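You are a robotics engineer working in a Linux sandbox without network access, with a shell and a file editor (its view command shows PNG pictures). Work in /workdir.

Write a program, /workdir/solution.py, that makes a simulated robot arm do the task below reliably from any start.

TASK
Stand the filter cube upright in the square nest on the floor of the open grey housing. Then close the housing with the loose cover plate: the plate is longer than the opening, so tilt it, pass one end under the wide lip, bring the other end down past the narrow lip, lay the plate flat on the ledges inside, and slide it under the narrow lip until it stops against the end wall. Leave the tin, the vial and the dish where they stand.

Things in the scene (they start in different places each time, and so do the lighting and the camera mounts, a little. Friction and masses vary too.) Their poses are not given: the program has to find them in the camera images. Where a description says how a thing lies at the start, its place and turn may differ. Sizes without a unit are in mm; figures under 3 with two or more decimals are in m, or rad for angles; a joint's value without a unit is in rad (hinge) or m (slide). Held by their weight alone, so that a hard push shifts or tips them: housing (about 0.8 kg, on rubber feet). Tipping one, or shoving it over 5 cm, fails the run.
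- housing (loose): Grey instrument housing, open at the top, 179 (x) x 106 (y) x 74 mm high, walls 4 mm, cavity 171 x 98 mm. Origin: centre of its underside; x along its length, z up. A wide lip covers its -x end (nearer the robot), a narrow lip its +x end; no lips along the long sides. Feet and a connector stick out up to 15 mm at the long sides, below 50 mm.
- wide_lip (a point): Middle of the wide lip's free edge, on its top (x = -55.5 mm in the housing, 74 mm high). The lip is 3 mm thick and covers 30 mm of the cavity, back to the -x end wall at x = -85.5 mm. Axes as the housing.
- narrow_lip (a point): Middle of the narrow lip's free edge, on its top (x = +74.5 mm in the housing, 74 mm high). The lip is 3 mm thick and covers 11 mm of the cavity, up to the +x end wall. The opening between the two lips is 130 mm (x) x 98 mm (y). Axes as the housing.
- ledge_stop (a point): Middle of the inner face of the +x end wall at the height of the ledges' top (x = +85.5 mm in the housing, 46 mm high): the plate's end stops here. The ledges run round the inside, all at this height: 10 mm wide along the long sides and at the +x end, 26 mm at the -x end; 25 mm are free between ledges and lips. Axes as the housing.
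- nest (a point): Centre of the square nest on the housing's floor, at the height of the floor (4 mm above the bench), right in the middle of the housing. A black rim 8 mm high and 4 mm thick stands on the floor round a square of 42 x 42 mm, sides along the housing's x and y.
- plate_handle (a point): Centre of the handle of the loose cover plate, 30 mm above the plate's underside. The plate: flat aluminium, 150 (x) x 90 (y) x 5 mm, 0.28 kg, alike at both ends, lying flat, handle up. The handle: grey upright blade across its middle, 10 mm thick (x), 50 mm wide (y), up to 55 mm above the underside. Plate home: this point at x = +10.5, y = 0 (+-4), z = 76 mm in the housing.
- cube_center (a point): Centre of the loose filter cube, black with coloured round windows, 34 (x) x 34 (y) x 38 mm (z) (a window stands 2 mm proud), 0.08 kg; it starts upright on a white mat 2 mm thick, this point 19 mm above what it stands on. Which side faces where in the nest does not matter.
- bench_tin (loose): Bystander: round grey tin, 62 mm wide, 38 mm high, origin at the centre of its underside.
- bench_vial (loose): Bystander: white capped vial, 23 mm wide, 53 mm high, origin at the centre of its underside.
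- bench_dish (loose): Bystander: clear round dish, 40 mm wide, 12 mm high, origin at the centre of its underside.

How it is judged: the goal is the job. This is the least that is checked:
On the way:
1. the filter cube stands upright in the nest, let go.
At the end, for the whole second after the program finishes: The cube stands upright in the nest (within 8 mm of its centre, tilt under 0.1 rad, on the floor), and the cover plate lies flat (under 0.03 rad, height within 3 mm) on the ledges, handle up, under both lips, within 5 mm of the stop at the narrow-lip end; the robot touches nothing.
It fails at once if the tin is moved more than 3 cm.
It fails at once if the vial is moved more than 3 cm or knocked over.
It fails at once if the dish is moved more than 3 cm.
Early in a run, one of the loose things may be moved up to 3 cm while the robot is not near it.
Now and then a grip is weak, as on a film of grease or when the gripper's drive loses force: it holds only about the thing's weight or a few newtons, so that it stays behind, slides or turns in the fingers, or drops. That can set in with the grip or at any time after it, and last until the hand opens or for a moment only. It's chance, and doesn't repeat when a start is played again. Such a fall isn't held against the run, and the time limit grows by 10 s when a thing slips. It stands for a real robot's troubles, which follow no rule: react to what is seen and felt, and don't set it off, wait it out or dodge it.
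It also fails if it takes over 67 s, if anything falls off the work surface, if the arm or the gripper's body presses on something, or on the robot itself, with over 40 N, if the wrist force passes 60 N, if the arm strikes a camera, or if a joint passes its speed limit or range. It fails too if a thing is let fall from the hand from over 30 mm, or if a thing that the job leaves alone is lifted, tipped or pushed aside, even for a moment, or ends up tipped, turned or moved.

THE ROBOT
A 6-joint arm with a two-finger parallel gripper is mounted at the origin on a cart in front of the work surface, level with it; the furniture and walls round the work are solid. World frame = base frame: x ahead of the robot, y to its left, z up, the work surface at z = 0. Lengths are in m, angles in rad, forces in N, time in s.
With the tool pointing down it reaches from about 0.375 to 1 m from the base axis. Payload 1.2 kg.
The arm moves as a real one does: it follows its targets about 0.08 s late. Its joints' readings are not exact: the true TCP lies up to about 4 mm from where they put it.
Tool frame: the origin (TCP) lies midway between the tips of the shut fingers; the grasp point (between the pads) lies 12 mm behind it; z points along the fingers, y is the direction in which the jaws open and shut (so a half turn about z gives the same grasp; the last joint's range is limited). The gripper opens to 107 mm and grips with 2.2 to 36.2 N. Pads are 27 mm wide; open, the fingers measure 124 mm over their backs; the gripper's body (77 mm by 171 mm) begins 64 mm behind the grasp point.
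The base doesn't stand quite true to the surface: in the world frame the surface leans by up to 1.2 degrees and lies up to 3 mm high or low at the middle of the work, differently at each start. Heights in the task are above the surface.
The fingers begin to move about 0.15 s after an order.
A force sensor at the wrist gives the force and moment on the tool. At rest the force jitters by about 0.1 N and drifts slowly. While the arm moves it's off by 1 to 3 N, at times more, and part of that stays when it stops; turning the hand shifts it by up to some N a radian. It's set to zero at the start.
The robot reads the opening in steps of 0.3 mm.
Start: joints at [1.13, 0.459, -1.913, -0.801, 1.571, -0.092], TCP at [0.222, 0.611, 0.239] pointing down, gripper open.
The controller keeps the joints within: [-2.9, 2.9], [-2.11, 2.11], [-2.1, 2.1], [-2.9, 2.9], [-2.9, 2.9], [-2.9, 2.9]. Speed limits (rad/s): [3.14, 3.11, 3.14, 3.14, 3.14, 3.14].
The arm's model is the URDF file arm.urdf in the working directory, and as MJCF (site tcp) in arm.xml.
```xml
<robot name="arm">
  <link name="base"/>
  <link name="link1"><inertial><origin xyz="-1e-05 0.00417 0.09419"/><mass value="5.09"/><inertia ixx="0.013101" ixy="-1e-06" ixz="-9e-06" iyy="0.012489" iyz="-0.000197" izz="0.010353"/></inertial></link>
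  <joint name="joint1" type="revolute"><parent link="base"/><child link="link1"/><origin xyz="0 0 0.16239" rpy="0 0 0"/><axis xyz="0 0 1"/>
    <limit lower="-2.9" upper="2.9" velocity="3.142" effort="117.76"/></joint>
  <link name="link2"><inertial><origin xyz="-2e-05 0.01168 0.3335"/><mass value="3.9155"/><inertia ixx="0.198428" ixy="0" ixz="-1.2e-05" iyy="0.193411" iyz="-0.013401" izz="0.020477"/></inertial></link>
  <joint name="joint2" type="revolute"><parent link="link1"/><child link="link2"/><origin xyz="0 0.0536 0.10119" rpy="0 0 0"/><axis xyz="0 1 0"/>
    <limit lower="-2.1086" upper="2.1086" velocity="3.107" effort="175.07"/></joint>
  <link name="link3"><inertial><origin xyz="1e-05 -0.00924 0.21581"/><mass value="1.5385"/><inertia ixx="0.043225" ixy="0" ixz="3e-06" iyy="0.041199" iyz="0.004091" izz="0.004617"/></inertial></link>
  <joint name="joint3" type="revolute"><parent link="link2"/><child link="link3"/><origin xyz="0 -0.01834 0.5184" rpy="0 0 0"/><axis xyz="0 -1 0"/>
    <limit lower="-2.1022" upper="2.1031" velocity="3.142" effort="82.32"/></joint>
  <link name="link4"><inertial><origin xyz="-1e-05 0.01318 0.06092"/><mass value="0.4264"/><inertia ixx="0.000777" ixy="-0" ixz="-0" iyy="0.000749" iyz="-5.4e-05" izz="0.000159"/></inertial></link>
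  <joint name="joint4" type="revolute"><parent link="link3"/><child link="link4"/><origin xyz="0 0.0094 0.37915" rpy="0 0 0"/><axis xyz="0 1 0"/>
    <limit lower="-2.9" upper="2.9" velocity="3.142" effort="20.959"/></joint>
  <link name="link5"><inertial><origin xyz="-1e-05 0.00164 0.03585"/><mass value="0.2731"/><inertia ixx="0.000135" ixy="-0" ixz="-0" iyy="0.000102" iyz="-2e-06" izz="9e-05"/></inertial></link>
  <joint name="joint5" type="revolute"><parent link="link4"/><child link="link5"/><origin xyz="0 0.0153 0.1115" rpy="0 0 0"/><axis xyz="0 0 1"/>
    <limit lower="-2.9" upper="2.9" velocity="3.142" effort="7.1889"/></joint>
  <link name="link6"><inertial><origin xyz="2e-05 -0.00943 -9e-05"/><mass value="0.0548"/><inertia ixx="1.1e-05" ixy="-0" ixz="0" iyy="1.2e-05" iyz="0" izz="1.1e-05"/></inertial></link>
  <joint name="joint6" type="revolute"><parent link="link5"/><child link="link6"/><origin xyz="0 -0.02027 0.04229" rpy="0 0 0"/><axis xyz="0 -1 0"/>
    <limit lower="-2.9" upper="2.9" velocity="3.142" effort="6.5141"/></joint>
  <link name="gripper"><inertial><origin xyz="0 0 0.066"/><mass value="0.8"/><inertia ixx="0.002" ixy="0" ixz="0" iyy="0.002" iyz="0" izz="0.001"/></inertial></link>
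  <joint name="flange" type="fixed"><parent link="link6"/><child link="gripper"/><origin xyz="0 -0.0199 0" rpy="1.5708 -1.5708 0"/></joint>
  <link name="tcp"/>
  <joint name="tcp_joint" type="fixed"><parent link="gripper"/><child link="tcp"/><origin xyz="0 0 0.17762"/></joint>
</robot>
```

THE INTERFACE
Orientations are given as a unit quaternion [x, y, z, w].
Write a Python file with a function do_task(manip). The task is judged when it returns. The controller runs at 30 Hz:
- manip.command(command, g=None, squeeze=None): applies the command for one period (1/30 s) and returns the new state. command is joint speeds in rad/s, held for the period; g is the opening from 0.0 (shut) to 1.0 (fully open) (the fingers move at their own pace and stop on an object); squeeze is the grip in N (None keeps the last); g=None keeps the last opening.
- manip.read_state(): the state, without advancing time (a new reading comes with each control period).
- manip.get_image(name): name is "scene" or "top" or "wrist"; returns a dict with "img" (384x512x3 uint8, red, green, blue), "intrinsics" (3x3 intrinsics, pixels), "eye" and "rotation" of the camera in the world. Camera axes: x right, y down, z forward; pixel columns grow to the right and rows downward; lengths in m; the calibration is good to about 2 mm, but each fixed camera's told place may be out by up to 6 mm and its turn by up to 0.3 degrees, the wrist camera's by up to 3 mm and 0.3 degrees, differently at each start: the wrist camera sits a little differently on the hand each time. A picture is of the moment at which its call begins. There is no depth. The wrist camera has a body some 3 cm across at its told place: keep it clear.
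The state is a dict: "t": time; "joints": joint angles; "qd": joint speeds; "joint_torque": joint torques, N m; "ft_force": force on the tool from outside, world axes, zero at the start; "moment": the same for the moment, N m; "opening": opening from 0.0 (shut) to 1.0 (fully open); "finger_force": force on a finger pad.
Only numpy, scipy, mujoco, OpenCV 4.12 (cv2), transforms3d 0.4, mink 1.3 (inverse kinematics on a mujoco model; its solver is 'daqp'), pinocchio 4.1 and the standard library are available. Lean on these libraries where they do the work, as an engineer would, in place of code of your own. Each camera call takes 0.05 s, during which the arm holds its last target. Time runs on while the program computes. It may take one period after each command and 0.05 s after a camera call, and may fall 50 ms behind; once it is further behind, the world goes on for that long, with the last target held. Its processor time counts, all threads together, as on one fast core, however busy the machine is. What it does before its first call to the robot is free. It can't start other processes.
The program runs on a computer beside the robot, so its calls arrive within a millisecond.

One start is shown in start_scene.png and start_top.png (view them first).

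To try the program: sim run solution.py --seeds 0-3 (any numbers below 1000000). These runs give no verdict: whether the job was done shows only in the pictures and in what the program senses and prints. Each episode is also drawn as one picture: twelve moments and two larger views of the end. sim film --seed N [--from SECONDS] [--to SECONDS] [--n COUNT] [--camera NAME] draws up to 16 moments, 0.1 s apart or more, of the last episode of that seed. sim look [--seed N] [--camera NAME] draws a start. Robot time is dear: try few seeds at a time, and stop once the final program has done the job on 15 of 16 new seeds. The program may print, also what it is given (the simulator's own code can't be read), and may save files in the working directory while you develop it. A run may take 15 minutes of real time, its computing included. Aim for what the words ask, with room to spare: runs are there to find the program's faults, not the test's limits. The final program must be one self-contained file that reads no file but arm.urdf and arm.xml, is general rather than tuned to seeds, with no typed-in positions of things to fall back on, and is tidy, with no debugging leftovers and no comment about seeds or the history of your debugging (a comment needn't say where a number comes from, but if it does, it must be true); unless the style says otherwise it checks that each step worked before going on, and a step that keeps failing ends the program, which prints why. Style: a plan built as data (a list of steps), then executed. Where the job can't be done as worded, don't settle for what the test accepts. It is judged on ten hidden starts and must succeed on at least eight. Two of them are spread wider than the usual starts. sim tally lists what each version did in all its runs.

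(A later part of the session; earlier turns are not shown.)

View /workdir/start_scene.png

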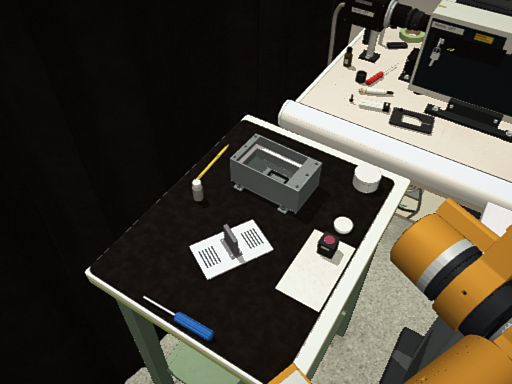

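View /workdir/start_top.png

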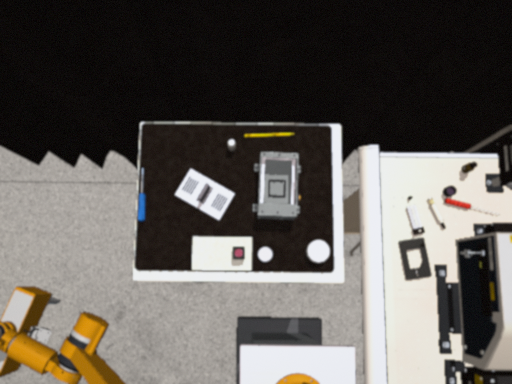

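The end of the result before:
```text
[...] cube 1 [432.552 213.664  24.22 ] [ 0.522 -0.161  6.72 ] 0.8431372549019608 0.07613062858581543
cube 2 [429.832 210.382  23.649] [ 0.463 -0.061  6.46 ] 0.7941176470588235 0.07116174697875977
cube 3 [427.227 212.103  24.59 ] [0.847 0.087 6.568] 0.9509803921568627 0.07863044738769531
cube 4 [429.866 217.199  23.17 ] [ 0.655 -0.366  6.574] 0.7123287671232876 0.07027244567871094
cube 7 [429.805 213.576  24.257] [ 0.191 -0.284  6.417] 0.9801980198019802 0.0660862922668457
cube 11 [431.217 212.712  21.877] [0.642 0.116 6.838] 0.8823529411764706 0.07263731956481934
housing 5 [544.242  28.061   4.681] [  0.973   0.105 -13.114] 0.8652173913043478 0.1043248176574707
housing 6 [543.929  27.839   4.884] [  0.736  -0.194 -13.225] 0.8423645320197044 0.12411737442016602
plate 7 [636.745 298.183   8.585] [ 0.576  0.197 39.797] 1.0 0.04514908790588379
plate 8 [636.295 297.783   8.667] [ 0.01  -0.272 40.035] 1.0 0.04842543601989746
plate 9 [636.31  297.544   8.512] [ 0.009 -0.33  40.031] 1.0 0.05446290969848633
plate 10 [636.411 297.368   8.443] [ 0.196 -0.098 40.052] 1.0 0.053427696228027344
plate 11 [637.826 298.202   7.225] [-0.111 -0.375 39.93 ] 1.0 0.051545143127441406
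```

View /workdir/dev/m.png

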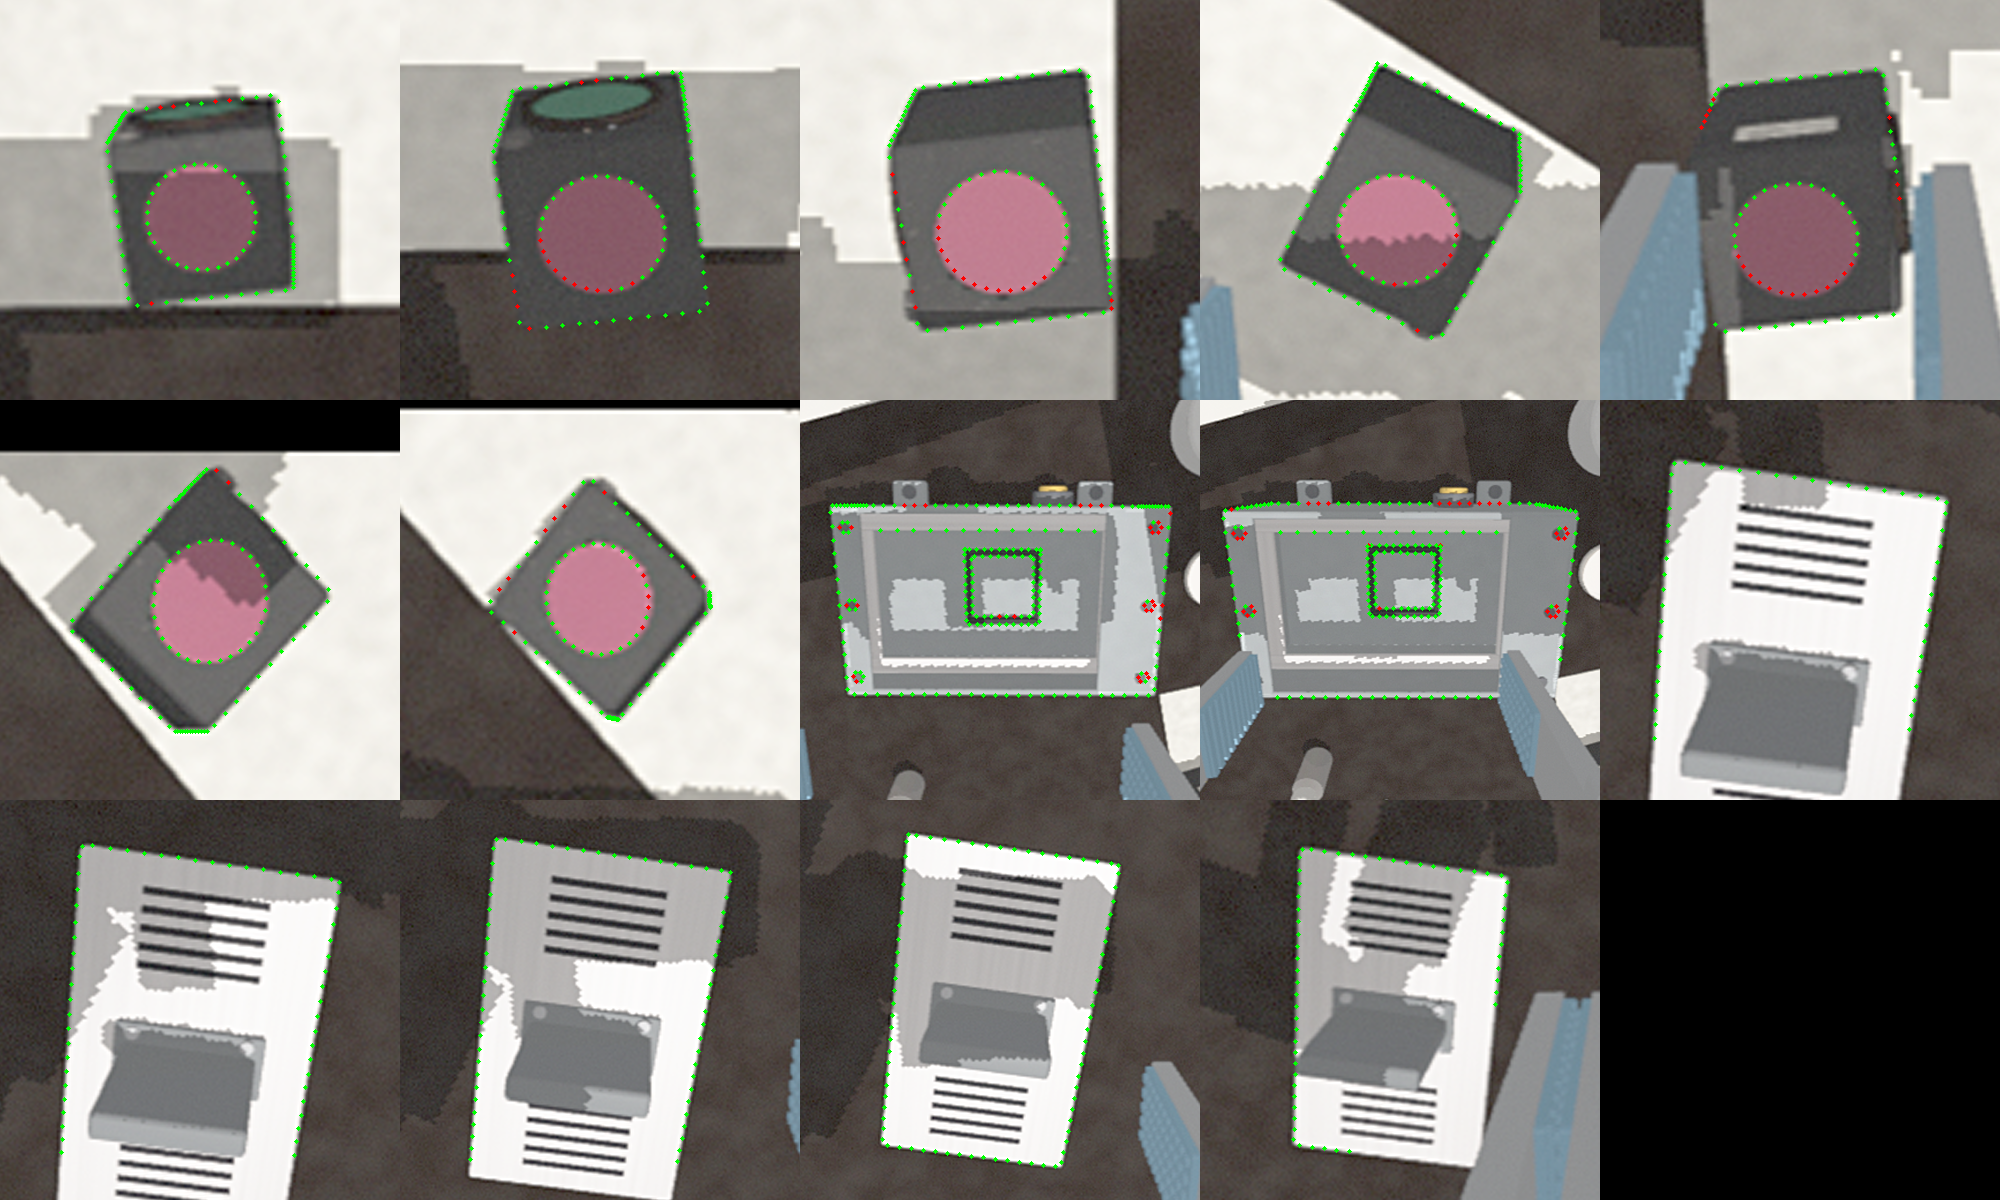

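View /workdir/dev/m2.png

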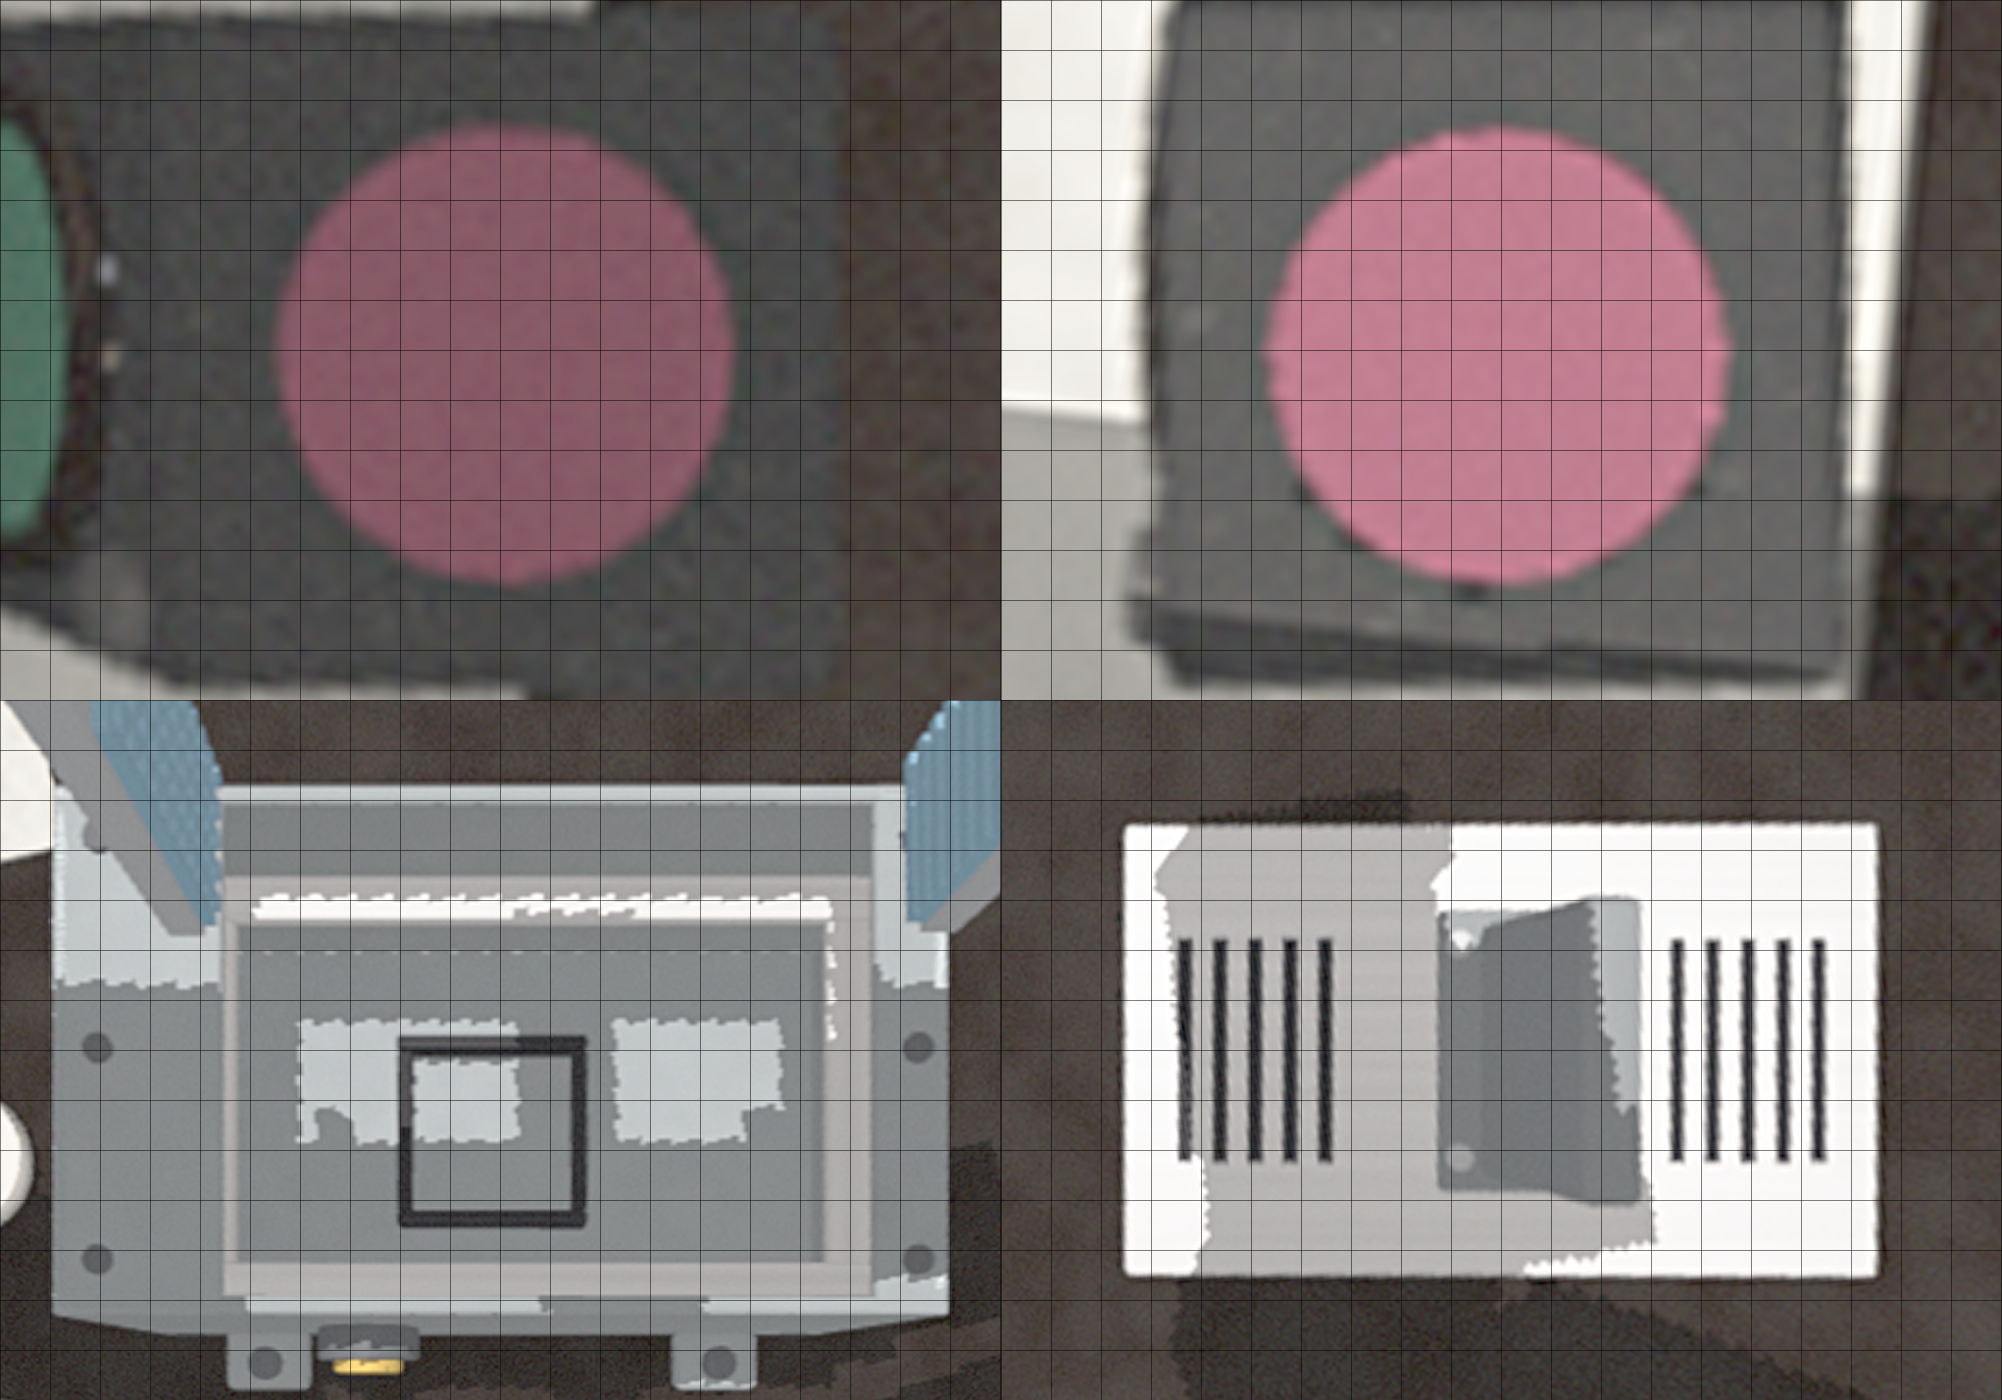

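```bash
cd /workdir; python - <<'E'
s=open('dev/part1.py').read()
s=s.replace("product((-82.5, 82.5), (-42, 0, 42))","product((-80.5, 83.5), (-42, 0, 42))").replace("body.disc((x, y, HOUSING_TOP), 3, DARK, 6)","body.disc((x, y, HOUSING_TOP + 0.3), 3, DARK, 6)  # screw heads")
s=s.replace("34, 19, 11","34, 19, 11.5")
s=s.replace("    #SLOTS\n","""    for x, end, s in product(range(35, 64, 7), (-1, 1), (-1, 1)):  # vent slots
        side = x * end + 1.4 * s
        body.line((side, -22, 5), (side, 22, 5), -s * X, (Z, 0 * Z), DARK, 11)
        body.line((x * end - 1, 22 * s, 5), (x * end + 1, 22 * s, 5), -s * Y, (Z, 0 * Z), DARK, 2)
""")
s+='''

def locate_anywhere(body, yaws, top, scene):
    """Find a standing thing anywhere in the arm's work area with the two fixed cameras."""
    centre, step = WORK_AREA.mean(1), 8 * MM
    area = grid(*(span(half, step) for half in np.ptp(WORK_AREA, axis=1) / 2))
    guesses = [level((*centre, 0), yaw) for yaw in yaws]
    candidates = search(body, guesses, area, step, [top], 12)
    near = span(12 * MM, 4 * MM)
    pose, = search(body, candidates, grid(near, near), step, [top, scene], 1)
    return refine(body, pose, [scene], STANDING, (7, 5, 3, 2))


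def in_work_area(point):
    return ((WORK_AREA[:, 0] < point[:2]) & (point[:2] < WORK_AREA[:, 1])).all()


def red_window(view):
    """The ellipse of the cube's top window in a picture, or None."""
    contours, _ = cv2.findContours(np.uint8(view.red), cv2.RETR_EXTERNAL, cv2.CHAIN_APPROX_NONE)
    for contour in sorted(contours, key=cv2.contourArea, reverse=True):
        if cv2.contourArea(contour) < 12:
            break
        ellipse = cv2.fitEllipse(contour)
        if in_work_area(view.at_height(ellipse[0], 2 * CUBE_HALF_HEIGHT * MM)):
            return ellipse
    return None


def locate_cube(view):
    """Fit the cube, however it lies, in a wrist picture that shows its top window; else None."""
    window = red_window(view)
    if window is None:
        return None
    centre, axes, angle = window
    phase = np.linspace(0, 2 * np.pi, 24, endpoint=False)
    ring = np.c_[np.cos(phase), np.sin(phase)] * axes / 2 @ turn(Z * angle * DEG)[:2, :2].T + centre
    ray = view.rays(centre)
    _, extent, directions = np.linalg.svd(view.rays(ring) - ray, full_matrices=False)
    distance = WINDOW_RADIUS * MM * np.sqrt(len(phase) / 2) / extent[0]
    slant = np.arccos(extent[1] / extent[0])
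    # A circle's picture allows two normals. Upright is tried too, and preferred.
    normals = [Z] + [transform(turn(s * slant * directions[0]), -ray) for s in (-1, 1)]
    fits = []
    for normal in normals:
        face = shift(view.eye + distance * ray) @ turn(unit(np.cross(Z, normal)) * np.arccos(normal[2]))
        guesses = [face @ turn(Z * spin * DEG) @ mm(0, 0, -CUBE_HALF_HEIGHT) for spin in range(0, 90, 5)]
        pose, = search(CUBE, guesses, np.outer(span(12 * MM, 4 * MM), ray), 2.5 * MM, [view], 1)
        fits.append(refine(CUBE, pose, [view], STANDING if normal is Z else LOOSE, (3, 2, 1.5)))
    best = max(fits, key=lambda fit: fit.support + 0.12 * (fit is fits[0]))
    return best if best.support > MIN_SUPPORT else None


def locate_held(body, tool, grip, view):
    """Fit a thing in the fingers, where it may have slid or turned about the jaws' axis."""
    sideways = np.outer(span(5 * MM, 1 * MM), tool[:3, 1])
    pose, = search(body, [tool @ grip], sideways, 2 * MM, [view], 1)
    fits = [refine(body, pose, [view], CLAMPED, (3, 2, 1.5))]
    if fits[0].support < 0.8:
        centre = shift(grip[:3, 3])
        guesses = [tool @ centre @ turn(Y * angle) @ inverse(centre) @ grip
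                   for angle in span(42 * DEG, 6 * DEG)]
        offsets = grid(span(20, 2), span(4, 2), np.arange(-10, 44, 3)) * MM @ tool[:3, :3].T
        fits += [refine(body, pose, [view], LOOSE) for pose in search(body, guesses, offsets, 3 * MM, [view], 3)]
    return max(fits, key=lambda fit: fit.support + 0.12 * (fit is fits[0]))


def locate_bystanders(top, others):
    """Boxes round the round things in the top picture, as (body, pose) pairs."""
    grey = cv2.resize(cv2.cvtColor(top.image, cv2.COLOR_RGB2GRAY), None, fx=2, fy=2)
    circles = cv2.HoughCircles(grey, cv2.HOUGH_GRADIENT_ALT, 1, 15, param1=150, param2=0.6,
                               minRadius=5, maxRadius=28)
    found = []
    for u, v, radius in (circles[0] / 2 if circles is not None else ()):
        seen = 2 * radius * top.pixel_size(top.at_height((u, v), 0)) / MM
        width, height = min(BYSTANDER_SIZES, key=lambda size: abs(size[0] - seen))
        foot = top.at_height((u, v), height * MM) * (1, 1, 0)
        if in_work_area(foot) and not any(over(body, pose, foot) for body, pose in others):
            side = (-width / 2, width / 2)
            found.append((Body("bystander", [(side, side, (0, height))]), shift(foot)))
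    return found


def over(body, pose, point):
    """Whether the point lies within the body's footprint."""
    local = transform(inverse(pose), point)[:2]
    return ((body.boxes[:, :2, 0].min(0) < local) & (local < body.boxes[:, :2, 1].max(0))).all()


def clearance(points, obstacles):
    """The least distance from the points to the obstacles; negative inside one."""
    least = np.inf
    for body, pose in obstacles:
        local = transform(inverse(pose), points)[:, None]
        beyond = np.maximum(body.boxes[:, :, 0] - local, local - body.boxes[:, :, 1])
        least = min(least, (np.linalg.norm(np.maximum(beyond, 0), axis=2) + np.minimum(beyond.max(2), 0)).min())
    return least


def hand_points(gap):
    """Points that fill the fingers, the gripper's body and the wrist camera, in the tool frame."""
    bulk = np.array([((-39, 39), (-86, 86), (-170, -76)), ((65, 105), (-35, 35), (-178, -138))]) * MM
    return np.vstack([grid(*np.linspace(*box.T, 5).T) for box in (*hand_model(gap).boxes[:-1], *bulk)])


# ---------------------------------------------------------------- the arm

PERIOD = 1 / 30
FULL_GAP = 107  # mm
SQUEEZE = 32  # N
JOINT_SPEEDS = np.array([1.2, 1.2, 1.6, 2.3, 2.3, 2.3])
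JOINT_RANGES = np.array([(-2.85, 2.85), (-2.05, 2.05), (-2.07, -0.3), (-2.87, 2.87), (-2.85, 2.85), (-2.85, 2.85)])
FAST, CARRY, NEAR, CAREFUL, TOUCH = 0.45, 0.25, 0.10, 0.05, 0.012  # m/s
DOWN = turn(X * np.pi)  # the tool pointing down


class Arm:
    """Guarded Cartesian moves and the gripper.

    Pointing down, the wrist can be stretched (link 4 points away from the base), which reaches only
    beyond about 0.62 m, or folded back, which reaches up to about 0.72 m.
    """

    def __init__(self, manip):
        model = mujoco.MjModel.from_xml_path("arm.xml")
        model.jnt_range[:] = JOINT_RANGES
        self.configuration = mink.Configuration(model)
        self.task = mink.FrameTask("tcp", "site", position_cost=1.0, orientation_cost=0.03, lm_damping=0.05)
        self.limits = [mink.ConfigurationLimit(model)]
        self.manip = manip
        self.state = manip.read_state()
        self.target = np.array(self.state["joints"], float)
        self.forces = [np.array(self.state["ft_force"])]
        self.held_gap = None  # the gap in mm while a thing is held

    @property
    def gap(self):
        return self.state["opening"] * FULL_GAP

    @property
    def folded(self):
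        return self.target[4] < 0

    @property
    def tool(self):
        return self.forward(self.state["joints"])

    def forward(self, joints):
        self.configuration.update(np.array(joints, float))
        return self.configuration.get_transform_frame_to_world("tcp", "site").as_matrix()

    def solve(self, pose, seed):
        """Inverse kinematics. At the edge of the reach the tool leans rather than falls short."""
        self.configuration.update(np.clip(seed, *JOINT_RANGES.T))
        self.task.set_target(mink.SE3.from_matrix(pose))
        for _ in range(25):
            step = mink.solve_ik(self.configuration, [self.task], 1.0, "daqp", 1e-8, limits=self.limits)
            self.configuration.integrate_inplace(step, 1.0)
            if abs(step).max() < 1e-3:
                break
        return self.configuration.q

    def reach(self, pose, folded, lean):
        """Joints for the pose on one wrist branch, the tool off by at most `lean`; else None."""
        bearing = np.arctan2(pose[1, 3], pose[0, 3]) - 0.1
        spin = bearing - np.arctan2(pose[0, 1], -pose[1, 1]) + np.pi * folded
        middle = (0.95, -1.25, 2.5, -1.57) if folded else (0.7, -1.9, -1.03, 1.57)
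        joints = self.solve(pose, [bearing, *middle, (spin + np.pi) % (2 * np.pi) - np.pi])
        offset, rotvec = difference(pose, self.forward(joints))
        return joints if np.linalg.norm(offset) < 1.5 * MM and np.linalg.norm(rotvec) < lean else None

    def branch_for(self, poses, lean=1.5 * DEG):
        """Whether to fold the wrist for these poses (folded if it can be); None if out of reach."""
        for folded in (True, False):
            if all(self.reach(pose, folded, lean) is not None for pose in poses):
                return folded
        return None

    def tick(self, joints=None, **gripper):
        """Move the target to these joints in one period, and notice if the held thing has gone."""
        change = np.zeros(6) if joints is None else joints - self.target
        speeds = np.clip(change / PERIOD, -1.1 * JOINT_SPEEDS, 1.1 * JOINT_SPEEDS)
        self.state = self.manip.command(speeds, **gripper)
        self.target = self.target + speeds * PERIOD
        self.forces.append(np.array(self.state["ft_force"]))
        if self.held_gap is not None and self.gap < self.held_gap - 4:
            self.held_gap = None

    def wait(self, seconds):
        for _ in range(round(seconds / PERIOD)):
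            self.tick()

    def settle(self):
        for _ in range(12):
            self.tick()
            if abs(np.array(self.state["qd"])).max() < 0.012:
                break

    def segment(self, start, end):
        """Joint waypoints that take the tool in a straight line between two joint poses."""
        first, last = self.forward(start)[:3, 3], self.forward(end)[:3, 3]
        count = int(np.linalg.norm(last - first) / (25 * MM)) + 2
        waypoints = []
        for share in np.arange(1, count) / count:
            seed = start + share * (end - start)
            pose = self.forward(seed)
            pose[:3, 3] = first + share * (last - first)
            waypoints.append(self.solve(pose, seed))
        return waypoints + [end]

    def route(self, poses, start):
        """Joint waypoints from the start through the poses, on the start's wrist branch."""
        path = [start]
        for pose in poses:
            joints = self.reach(pose, start[4] < 0, 15 * DEG)
            if joints is None:
                raise StepFailed(f"{pose[:3, 3].round(3)} is out of reach")
            path += self.segment(path[-1], joints)
        return path

    def follow(self, path, speed, stop):
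        """Run smoothly through joint waypoints; True if `stop()` ended the move early."""
        path = np.array(path)
        poses = [self.forward(joints) for joints in path]
        strides = np.linalg.norm([difference(a, b) for a, b in zip(poses, poses[1:])], axis=2)
        durations = np.c_[strides * (1, 0.12) / speed, abs(np.diff(path, axis=0)) / JOINT_SPEEDS].max(1)
        times = np.r_[0, np.cumsum(durations + 1e-6)]
        half = int(np.clip(2 + 30 * speed, 2, 8))
        ticks = np.arange(1 - half, np.ceil(times[-1] / PERIOD) + half + 1) * PERIOD
        window = np.hanning(2 * half + 3)[1:-1]
        samples = np.array([np.interp(ticks, times, column) for column in path.T]).T
        holding = self.held_gap is not None
        for joints in convolve1d(samples, window / window.sum(), axis=0, mode="nearest"):
            stride = joints - self.target
            self.tick(joints)
            if holding and self.held_gap is None:
                for share in (0.75, 0.5, 0.25):
                    self.tick(np.clip(self.target + share * stride, path.min(0), path.max(0)))
                raise StepFailed("it slipped out of the fingers")
            if stop():
                self.tick(np.array(self.state["joints"]))
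                return True
        return False

    def run(self, path, speed, limit):
        """Follow a path on which the force should not jump by more than the limit."""
        start = len(self.forces) - 1

        def bumped():
            recent = self.forces[max(start, len(self.forces) - 12):]
            return np.linalg.norm(np.mean(recent[-2:], axis=0) - np.mean(recent[:-1][:4], axis=0)) > limit

        if self.follow(path, speed, bumped):
            raise StepFailed("the hand met something on the way")
        self.settle()

    def move(self, poses, speed, limit=9):
        self.run(self.route(poses, self.target), speed, limit)

    def travel(self, goal, height, folded, speed):
        """Rise to the height, cross over and come down to the goal, folding the wrist as asked."""
        def raised(pose):
            return shift(Z * max(0, height - pose[2, 3])) @ pose

        def aloft(pose, fold):  # where the hand has room to swing through the horizontal
            place = unit(pose[:3, 3] * (1, 1, 0)) * (0.48 if fold else 0.65) + Z * 0.22
            return shift(place - pose[:3, 3]) @ pose

        here = self.forward(self.target)
        if folded is None:
            raise StepFailed(f"{goal[:3, 3].round(3)} is out of reach")
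        if folded == self.folded:
            path = self.route([raised(here), raised(goal), goal], self.target)
        else:
            swung = self.reach(aloft(goal, folded), folded, 15 * DEG)
            if swung is None:
                raise StepFailed("the wrist cannot swing over")
            path = (self.route([raised(here), aloft(here, self.folded)], self.target)
                    + self.route([raised(goal), goal], swung))
        self.run(path, speed, 14)

    def touch(self, direction, distance, force, speed=TOUCH):
        """Creep along the direction until something pushes back with this force; True if it did."""
        self.wait(0.1)
        rest = np.mean(self.forces[-3:], axis=0)
        path = self.route([shift(direction * distance) @ self.forward(self.target)], self.target)
        touched = self.follow(path, speed, lambda: (rest - self.forces[-1]) @ direction > force)
        self.settle()
        return touched

    def set_gap(self, gap, wait=True):
        """Order a gap in mm and, if asked, wait until the fingers have stopped."""
        self.held_gap = None
        self.tick(g=gap / FULL_GAP, squeeze=SQUEEZE)
        gaps = []
        while wait and len(gaps) < 45 and (len(gaps) < 10 or np.ptp(gaps[-4:]) > 0.4):
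            self.tick()
            gaps.append(self.gap)

    def close_on(self, least, most):
        """Shut the fingers on a thing whose width in mm lies between the bounds."""
        opened = self.gap
        self.set_gap(0)
        closed = self.gap
        if not least < closed < most:
            self.set_gap(opened)
            raise StepFailed(f"the fingers closed to {closed:.1f} mm")
        self.held_gap = closed


# ---------------------------------------------------------------- the steps

CLEAR_HEIGHT = 0.10  # the empty fingers pass over everything that stands on the bench
CUBE_GAP, HANDLE_GAP = 56, 36  # mm between the pads on the way to a grasp
CUBE_TIP, HANDLE_TIP = -6, 15  # height in mm of the finger tips in the grasped thing's frame
JAWS_ALONG_X = turn(Z * -np.pi / 2) @ DOWN
NEST = mm(0, 0, FLOOR + CUBE_HALF_HEIGHT)
PLATE_HOME = mm(END_WALL - PLATE_HALF, 0, LEDGE)


def plate_at(x, z, tilt):
    """The plate in the housing, from where its -x end's lower edge is (mm) and its tilt (degrees)."""
    return mm(x, 0, z) @ turn(-Y * tilt * DEG) @ mm(PLATE_HALF, 0, 0)


PLATE_ABOVE = plate_at(-44, HOUSING_TOP + 14, 12)
PLATE_DIPPED = plate_at(-44, LEDGE + 12, 12)
PLATE_TUCKED = plate_at(-79, LEDGE + 5.5, 12)
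PLATE_LEVEL = plate_at(-80.5, LEDGE + 4.5, 0)


class Job:
    """The arm and what is known of the things."""

    def __init__(self, manip):
        self.arm = Arm(manip)
        self.poses = {}  # body -> pose in the world
        self.bystanders = []
        self.grip = None  # the held thing's pose in the tool frame

    def view(self, camera="wrist"):
        """A picture, in which the hand and the housing may hide things."""
        screens = [(hand_model(self.arm.gap), self.arm.tool)]
        if HOUSING in self.poses:
            screens.append((HOUSING, self.poses[HOUSING]))
        return View(self.arm.manip.get_image(camera), screens)

    def accept(self, body, fit):
        if fit is None or fit.support < MIN_SUPPORT:
            raise StepFailed(f"the {body.name} is not to be seen")
        self.poses[body] = fit.pose

    def in_housing(self, body):
        return inverse(self.poses[HOUSING]) @ self.poses[body]

    def obstacles(self, but):
        return [item for item in self.poses.items() if item[0] is not but] + self.bystanders

    def tool_for(self, place):
        """The tool pose that puts the held thing at a place given in the housing's frame."""
        return self.poses[HOUSING] @ place @ inverse(self.grip)

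    def check_grip(self, body):
        """Measure the thing in the fingers; returns the picture, in which it now screens others."""
        view, tool = self.view(), self.arm.tool
        if self.arm.held_gap is None:
            raise StepFailed("it slipped out of the fingers")
        self.accept(body, locate_held(body, tool, self.grip, view))
        self.grip = inverse(tool) @ self.poses[body]
        view.screens.append((body, self.poses[body]))
        return view

    def best_grasp(self, body, grasps, gap, cost):
        """The reachable grasp with room for the hand and the least cost, and its wrist branch."""
        points = hand_points(gap)
        ranked = []
        for grasp in grasps:
            room = clearance(transform(grasp, points), self.obstacles(body))
            folded = self.arm.branch_for([turned(grasp, Z * s * 0.15) for s in (-1, 1)], 2.5 * DEG)
            if folded is not None and room > 0:
                ranked.append((cost(grasp, folded) - min(room / MM, 12) - 5 * folded, grasp, folded))
        if not ranked:
            raise StepFailed(f"there is no way to grasp the {body.name}")
        return min(ranked, key=lambda entry: entry[0])[1:]

    def look_at(self, pose, yaw, height):
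        """A wrist picture from above the pose, the tool at this yaw or half a turn from it."""
        self.arm.set_gap(max(self.arm.gap, HANDLE_GAP), wait=False)
        for folded, half_turn in product((True, False), (0, np.pi)):
            goal = level((*pose[:2, 3], height), yaw + half_turn) @ DOWN @ mm(-10, 0, 0)
            if self.arm.reach(goal, folded, 12 * DEG) is not None:
                self.arm.travel(goal, CLEAR_HEIGHT, folded, FAST)
                return self.view()
        raise StepFailed(f"{pose[:3, 3].round(3)} is out of reach")


def holding(job):
    return job.arm.held_gap is not None


def survey(job):
    top, scene = job.view("top"), job.view("scene")
    job.accept(HOUSING, locate_anywhere(HOUSING, span(72 * DEG, 6 * DEG), top, scene))
    scene.screens.append((HOUSING, job.poses[HOUSING]))
    job.accept(PLATE, locate_anywhere(PLATE, span(90 * DEG, 6 * DEG), top, scene))
    window = red_window(top)
    if window is None:
        raise StepFailed("the cube is not to be seen")
    job.poses[CUBE] = shift(top.at_height(window[0], 2 * CUBE_HALF_HEIGHT * MM)) @ mm(0, 0, -CUBE_HALF_HEIGHT)
    spins = [job.poses[CUBE] @ turn(Z * spin) for spin in span(45 * DEG, 7.5 * DEG)]
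    job.poses[CUBE], = search(CUBE, spins, grid(*[span(3 * MM, 1.5 * MM)] * 2), 2 * MM, [top], 1)
    job.bystanders = locate_bystanders(top, job.poses.items())


def find_cube(job):
    job.arm.set_gap(CUBE_GAP, wait=False)
    yaw = (yaw_of(job.poses[CUBE]) + np.pi / 4) % (np.pi / 2) - 3 * np.pi / 4
    job.accept(CUBE, locate_cube(job.look_at(job.poses[CUBE], yaw, CLEAR_HEIGHT)))


def approach(job, body, plan_grasp, relocate, standoff):
    """Stand over the grasp until a fresh picture agrees with it, then reach down to it."""
    for _ in range(3):
        grasp, folded = plan_grasp(job)
        before, over_it = job.poses[body], grasp @ mm(0, 0, -standoff)
        job.arm.travel(over_it, job.arm.tool[2, 3], folded, FAST)
        job.accept(body, relocate(job.view()))
        if np.linalg.norm(difference(before, job.poses[body])[0]) < 5 * MM:
            grasp = shift(difference(before, job.poses[body])[0]) @ grasp
            job.arm.move([grasp @ mm(0, 0, -standoff * 0.7), grasp], NEAR)
            job.grip = inverse(job.arm.tool) @ shift(difference(before, job.poses[body])[0]) @ before
            return
    raise StepFailed(f"the {body.name} does not keep still")


def cube_grasp(job):
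    def cost(grasp, _):
        return abs(yaw_of(inverse(job.poses[HOUSING] @ JAWS_ALONG_X) @ grasp))

    grasps = [job.poses[CUBE] @ mm(0, 0, CUBE_TIP) @ turn(Z * k * np.pi / 2) @ DOWN for k in range(4)]
    return job.best_grasp(CUBE, grasps, CUBE_GAP, cost)


def relabel(job, sides):
    """Turn the held thing's frame by its symmetry so that it matches JAWS_ALONG_X."""
    job.grip = min((job.grip @ turn(Z * 2 * np.pi * k / sides) for k in range(sides)),
                   key=lambda grip: grip[1, 0])


def grasp_cube(job):
    approach(job, CUBE, cube_grasp, locate_cube, 45)
    job.arm.close_on(CUBE_WIDTH - 3, CUBE_WIDTH + 5)
    relabel(job, 4)


def test_lift(job, body, gap):
    """Lift the thing a little and see that it comes along; if not, put it back and let go."""
    start, grip = job.arm.tool, job.grip
    job.arm.move([mm(0, 0, 12) @ start], NEAR)
    try:
        job.check_grip(body)
        offset, rotvec = difference(grip, job.grip)
        if offset[2] > 4 * MM or abs(rotvec[1]) > 6 * DEG:
            raise StepFailed(f"the {body.name} slid in the fingers")
    except StepFailed:
        if holding(job):
            job.arm.touch(-Z, 12 * MM, 4, 2 * TOUCH)
        job.arm.set_gap(gap)
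        raise


def lift_cube(job):
    test_lift(job, CUBE, CUBE_GAP)


def carry_cube(job):
    goal = job.tool_for(mm(0, 0, HOUSING_TOP + 18) @ NEST)
    job.arm.travel(goal, goal[2, 3], job.arm.branch_for([job.tool_for(NEST)]), CARRY)
    job.accept(HOUSING, locate_near(HOUSING, job.poses[HOUSING], [job.check_grip(CUBE)]))


def lower_cube(job):
    goal = job.tool_for(mm(0, 0, RIM_TOP + 6) @ NEST)
    job.arm.travel(goal, job.arm.tool[2, 3], job.arm.branch_for([goal]), NEAR)
    job.accept(HOUSING, refine(HOUSING, job.poses[HOUSING], [job.check_grip(CUBE)], CLAMPED))


def seat_cube(job):
    job.arm.move([job.tool_for(mm(0, 0, RIM_TOP) @ NEST)], CAREFUL)
    touched = job.arm.touch(-job.poses[HOUSING][:3, 2], (RIM_TOP + 4) * MM, 4)
    height = difference(job.tool_for(NEST), job.arm.tool)[0][2] / MM
    if touched and height > 4:
        raise StepFailed(f"the cube stopped {height:.0f} mm above the floor")
    job.arm.set_gap(CUBE_GAP)


def cube_seated(job):
    error = inverse(NEST) @ job.in_housing(CUBE)
    return not holding(job) and abs(error[:3, 3]).max() < 6 * MM and tilt_of(error) < 0.07


def check_cube(job):
    housing = job.poses[HOUSING]
    view = job.look_at(housing, yaw_of(housing @ JAWS_ALONG_X), 0.12)
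    job.accept(HOUSING, locate_near(HOUSING, housing, [view]))
    job.accept(CUBE, locate_cube(view))
    if not cube_seated(job):
        raise StepFailed("the cube does not stand in the nest")


def plate_grasp(job):
    def cost(grasp, _):
        return abs(yaw_of(inverse(job.poses[HOUSING] @ JAWS_ALONG_X) @ grasp))

    grasps = [job.poses[PLATE] @ mm(0, 0, HANDLE_TIP) @ turn(Z * k * np.pi) @ JAWS_ALONG_X for k in range(2)]
    return job.best_grasp(PLATE, grasps, HANDLE_GAP, cost)


def find_plate(job):
    view = job.look_at(job.poses[PLATE], yaw_of(plate_grasp(job)[0]), CLEAR_HEIGHT)
    job.accept(PLATE, locate_near(PLATE, job.poses[PLATE], [view]))


def grasp_plate(job):
    job.arm.set_gap(HANDLE_GAP, wait=False)
    approach(job, PLATE, plate_grasp, lambda view: locate_near(PLATE, job.poses[PLATE], [view]), 55)
    job.arm.close_on(HANDLE_THICKNESS - 3, HANDLE_THICKNESS + 3)
    relabel(job, 2)


def lift_plate(job):
    test_lift(job, PLATE, HANDLE_GAP)


def carry_plate(job):
    goal = job.tool_for(PLATE_ABOVE)
    folded = job.arm.branch_for([job.tool_for(place) for place in (PLATE_DIPPED, PLATE_TUCKED, PLATE_LEVEL)])
    job.arm.travel(goal, goal[2, 3], folded, CARRY)
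    job.accept(HOUSING, locate_near(HOUSING, job.poses[HOUSING], [job.check_grip(PLATE)]))


def tuck_plate(job):
    job.arm.move([job.tool_for(place) for place in (mm(0, 0, -5) @ PLATE_ABOVE, PLATE_DIPPED, PLATE_TUCKED)],
                 CAREFUL, 7)
    job.check_grip(PLATE)


def lay_plate(job):
    job.arm.move([job.tool_for(PLATE_TUCKED), job.tool_for(PLATE_LEVEL)], CAREFUL, 7)
    job.arm.touch(-job.poses[HOUSING][:3, 2], 9 * MM, 4)
    job.check_grip(PLATE)
    job.arm.set_gap(HANDLE_THICKNESS + 6)


def slide_plate(job):
    way = (PLATE_HOME[0, 3] - job.in_housing(PLATE)[0, 3]) + (job.arm.gap - HANDLE_THICKNESS) / 2 * MM
    job.arm.touch(job.poses[HOUSING][:3, 0], way + 4 * MM, 4.5)
    job.arm.set_gap(HANDLE_GAP)


def check_plate(job):
    housing = job.poses[HOUSING]
    view = job.look_at(housing @ PLATE_HOME, yaw_of(housing @ JAWS_ALONG_X), 0.14)
    job.accept(PLATE, locate_near(PLATE, housing @ PLATE_HOME, [view]))
    view.screens.append((PLATE, job.poses[PLATE]))
    job.accept(HOUSING, locate_near(HOUSING, housing, [view]))
    error = inverse(PLATE_HOME) @ job.in_housing(PLATE)
    print(error[:3, 3] / MM, tilt_of(error))


@dataclass(frozen=True)
class Step:
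    name: str
    action: Callable  # raises StepFailed if it did not work
    retry_from: str  # where the plan goes on after a failure
    skip_if: tuple = ()  # tests of the job, any of which makes the step needless


PLAN = [
    Step("survey the bench", survey, "survey the bench"),
    Step("find the cube", find_cube, "find the cube", (holding,)),
    Step("grasp the cube", grasp_cube, "find the cube", (holding, cube_seated)),
    Step("lift the cube", lift_cube, "find the cube", (cube_seated,)),
    Step("carry the cube over the nest", carry_cube, "find the cube", (cube_seated,)),
    Step("lower the cube", lower_cube, "find the cube", (cube_seated,)),
    Step("seat the cube", seat_cube, "find the cube", (cube_seated,)),
    Step("check the cube", check_cube, "find the cube"),
    Step("find the plate", find_plate, "find the plate", (holding,)),
    Step("grasp the plate", grasp_plate, "find the plate", (holding,)),
    Step("lift the plate", lift_plate, "find the plate"),
    Step("carry the plate over the housing", carry_plate, "find the plate"),
    Step("pass the plate under the wide lip", tuck_plate, "find the plate"),
    Step("lay the plate on the ledges", lay_plate, "find the plate"),
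    Step("slide the plate to the stop", slide_plate, "find the plate"),
    Step("check the plate", check_plate, "find the plate"),
]
MAX_FAILURES = 2


def do_task(manip):
    job = Job(manip)
    names = [step.name for step in PLAN]
    failures = dict.fromkeys(names, 0)
    index = 0
    while index < len(PLAN):
        step = PLAN[index]
        index += 1
        if any(test(job) for test in step.skip_if):
            continue
        try:
            step.action(job)
        except StepFailed as reason:
            failures[step.name] += 1
            print(f"{job.arm.state['t']:.1f} s: could not {step.name}: {reason}")
            if failures[step.name] == MAX_FAILURES:
                print(f"Giving up: this step has failed {MAX_FAILURES} times.")
                return
            index = names.index(step.retry_from)
    print(f"{job.arm.state['t']:.1f} s: the cube is in the nest and the housing is closed")
'''
s=s.replace('''LOOSE = (10, 10, 10, 10, 10, 10)
''','''LOOSE = (10, 10, 10, 10, 10, 10)
CLAMPED = (2, 2, 2, 0.7, 0.7, 0.7)
MIN_SUPPORT = 0.5
WORK_AREA = np.array([(0.3, 0.85), (-0.2, 0.55)])  # the x and y ranges that are searched
''').replace('''WINDOW_RADIUS = 34, 19, 11.5
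''','''WINDOW_RADIUS = 34, 19, 11.5
BYSTANDER_SIZES = ((62, 38), (23, 53), (40, 12))  # width and height of tin, vial and dish
''')
open('solution.py','w').write(s)
E
cat > dev/surv.py <<'E'
exec(open('solution.py').read());exec(open('dev/t.py').read())
L,S=pickle.load(open('dev/p2.pkl','rb'))
ref={n:i for n,i,s in L[:2]}
sift=cv2.SIFT_create()
def warp(n,k):
    a=cv2.imread(f'dev/{n}_{k}.png')[...,::-1].copy();b=ref[n]['img']
    k1,d1=sift.detectAndCompute(a,None);k2,d2=sift.detectAndCompute(b,None)
    M=[m for m,o in cv2.BFMatcher().knnMatch(d1,d2,k=2) if m.distance<.75*o.distance]
    H,_=cv2.findHomography(np.float32([k1[m.queryIdx].pt for m in M]),np.float32([k2[m.trainIdx].pt for m in M]),cv2.RANSAC,2)
    v=View(ref[n]);mask=np.zeros((384,512),'uint8');cv2.polylines(mask,[np.int32(v.project(np.array([[.79,.465,0],[.79,-.115,0],[.345,-.115,0],[.345,.465,0]])))],True,255,22)
    g=lambda x:np.float32(x[...,1])
    m2=cv2.warpPerspective(mask,np.linalg.inv(H),(512,384))
    _,H=cv2.findTransformECC(g(b),g(a),np.float32(np.linalg.inv(H)/np.linalg.inv(H)[2,2]),cv2.MOTION_HOMOGRAPHY,(3,60,1e-5),m2,5)
    return dict(ref[n],img=cv2.warpPerspective(a,H,(512,384),flags=cv2.INTER_CUBIC|cv2.WARP_INVERSE_MAP))
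class M:
    def read_state(s):return L[0][2]
    def get_image(s,n):return s.i[n]
I=[]
for k in range(24):
    m=M();m.i={n:warp(n,k) for n in ref};j=Job(m);t=time.time();sup=[]
    def acc(b,f):sup.append(round(f.support,2));j.poses[b]=f.pose
    j.accept=acc
    try:survey(j)
    except StepFailed as e:print(e)
    print(k,sup,round(time.time()-t,2),len(j.bystanders))
    v=View(m.i['top']);a=cv2.resize(v.image[...,::-1],None,fx=1.5,fy=1.5)
    for b,p in list(j.poses.items())+j.bystanders:
        h=b.boxes[:,:,1].max(0);cv2.polylines(a,[np.int32(v.project(transform(p,h*np.array([[1,1,1],[1,-1,1],[-1,-1,1],[-1,1,1]])))*1.5+.75)],True,(0,255,0),1)
    I.append(a[180:440,195:530])
mont(I,6)
E
python dev/surv.py
```

View /workdir/dev/m.png

```text
0 [np.float64(0.85), np.float64(1.0)] 1.85 6
1 [np.float64(0.13), np.float64(0.16)] 1.48 9
2 [np.float64(0.94), np.float64(1.0)] 1.52 4
3 [np.float64(0.96), np.float64(0.99)] 1.36 3
4 [np.float64(0.93), np.float64(1.0)] 1.43 5
5 [np.float64(0.94), np.float64(1.0)] 1.52 8
6 [np.float64(0.95), np.float64(1.0)] 1.45 4
7 [np.float64(0.94), np.float64(0.99)] 1.42 7
8 [np.float64(0.96), np.float64(0.99)] 1.4 4
9 [np.float64(0.88), np.float64(0.94)] 1.32 5
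10 [np.float64(0.93), np.float64(1.0)] 1.32 4
11 [np.float64(0.89), np.float64(1.0)] 1.47 6
12 [np.float64(0.64), np.float64(0.88)] 1.29 5
13 [np.float64(0.95), np.float64(0.91)] 1.29 5
14 [np.float64(0.94), np.float64(0.93)] 1.27 3
15 [np.float64(0.93), np.float64(1.0)] 1.16 8
16 [np.float64(0.19), np.float64(0.49)] 1.18 3
17 [np.float64(0.96), np.float64(1.0)] 1.3 5
18 [np.float64(0.91), np.float64(0.89)] 1.32 4
19 [np.float64(0.93), np.float64(0.99)] 1.33 6
20 [np.float64(0.95), np.float64(0.97)] 1.17 3
21 [np.float64(0.95), np.float64(0.97)] 1.28 7
22 [np.float64(0.96), np.float64(0.95)] 1.33 3
23 [np.float64(0.9), np.float64(0.98)] 1.22 6
```

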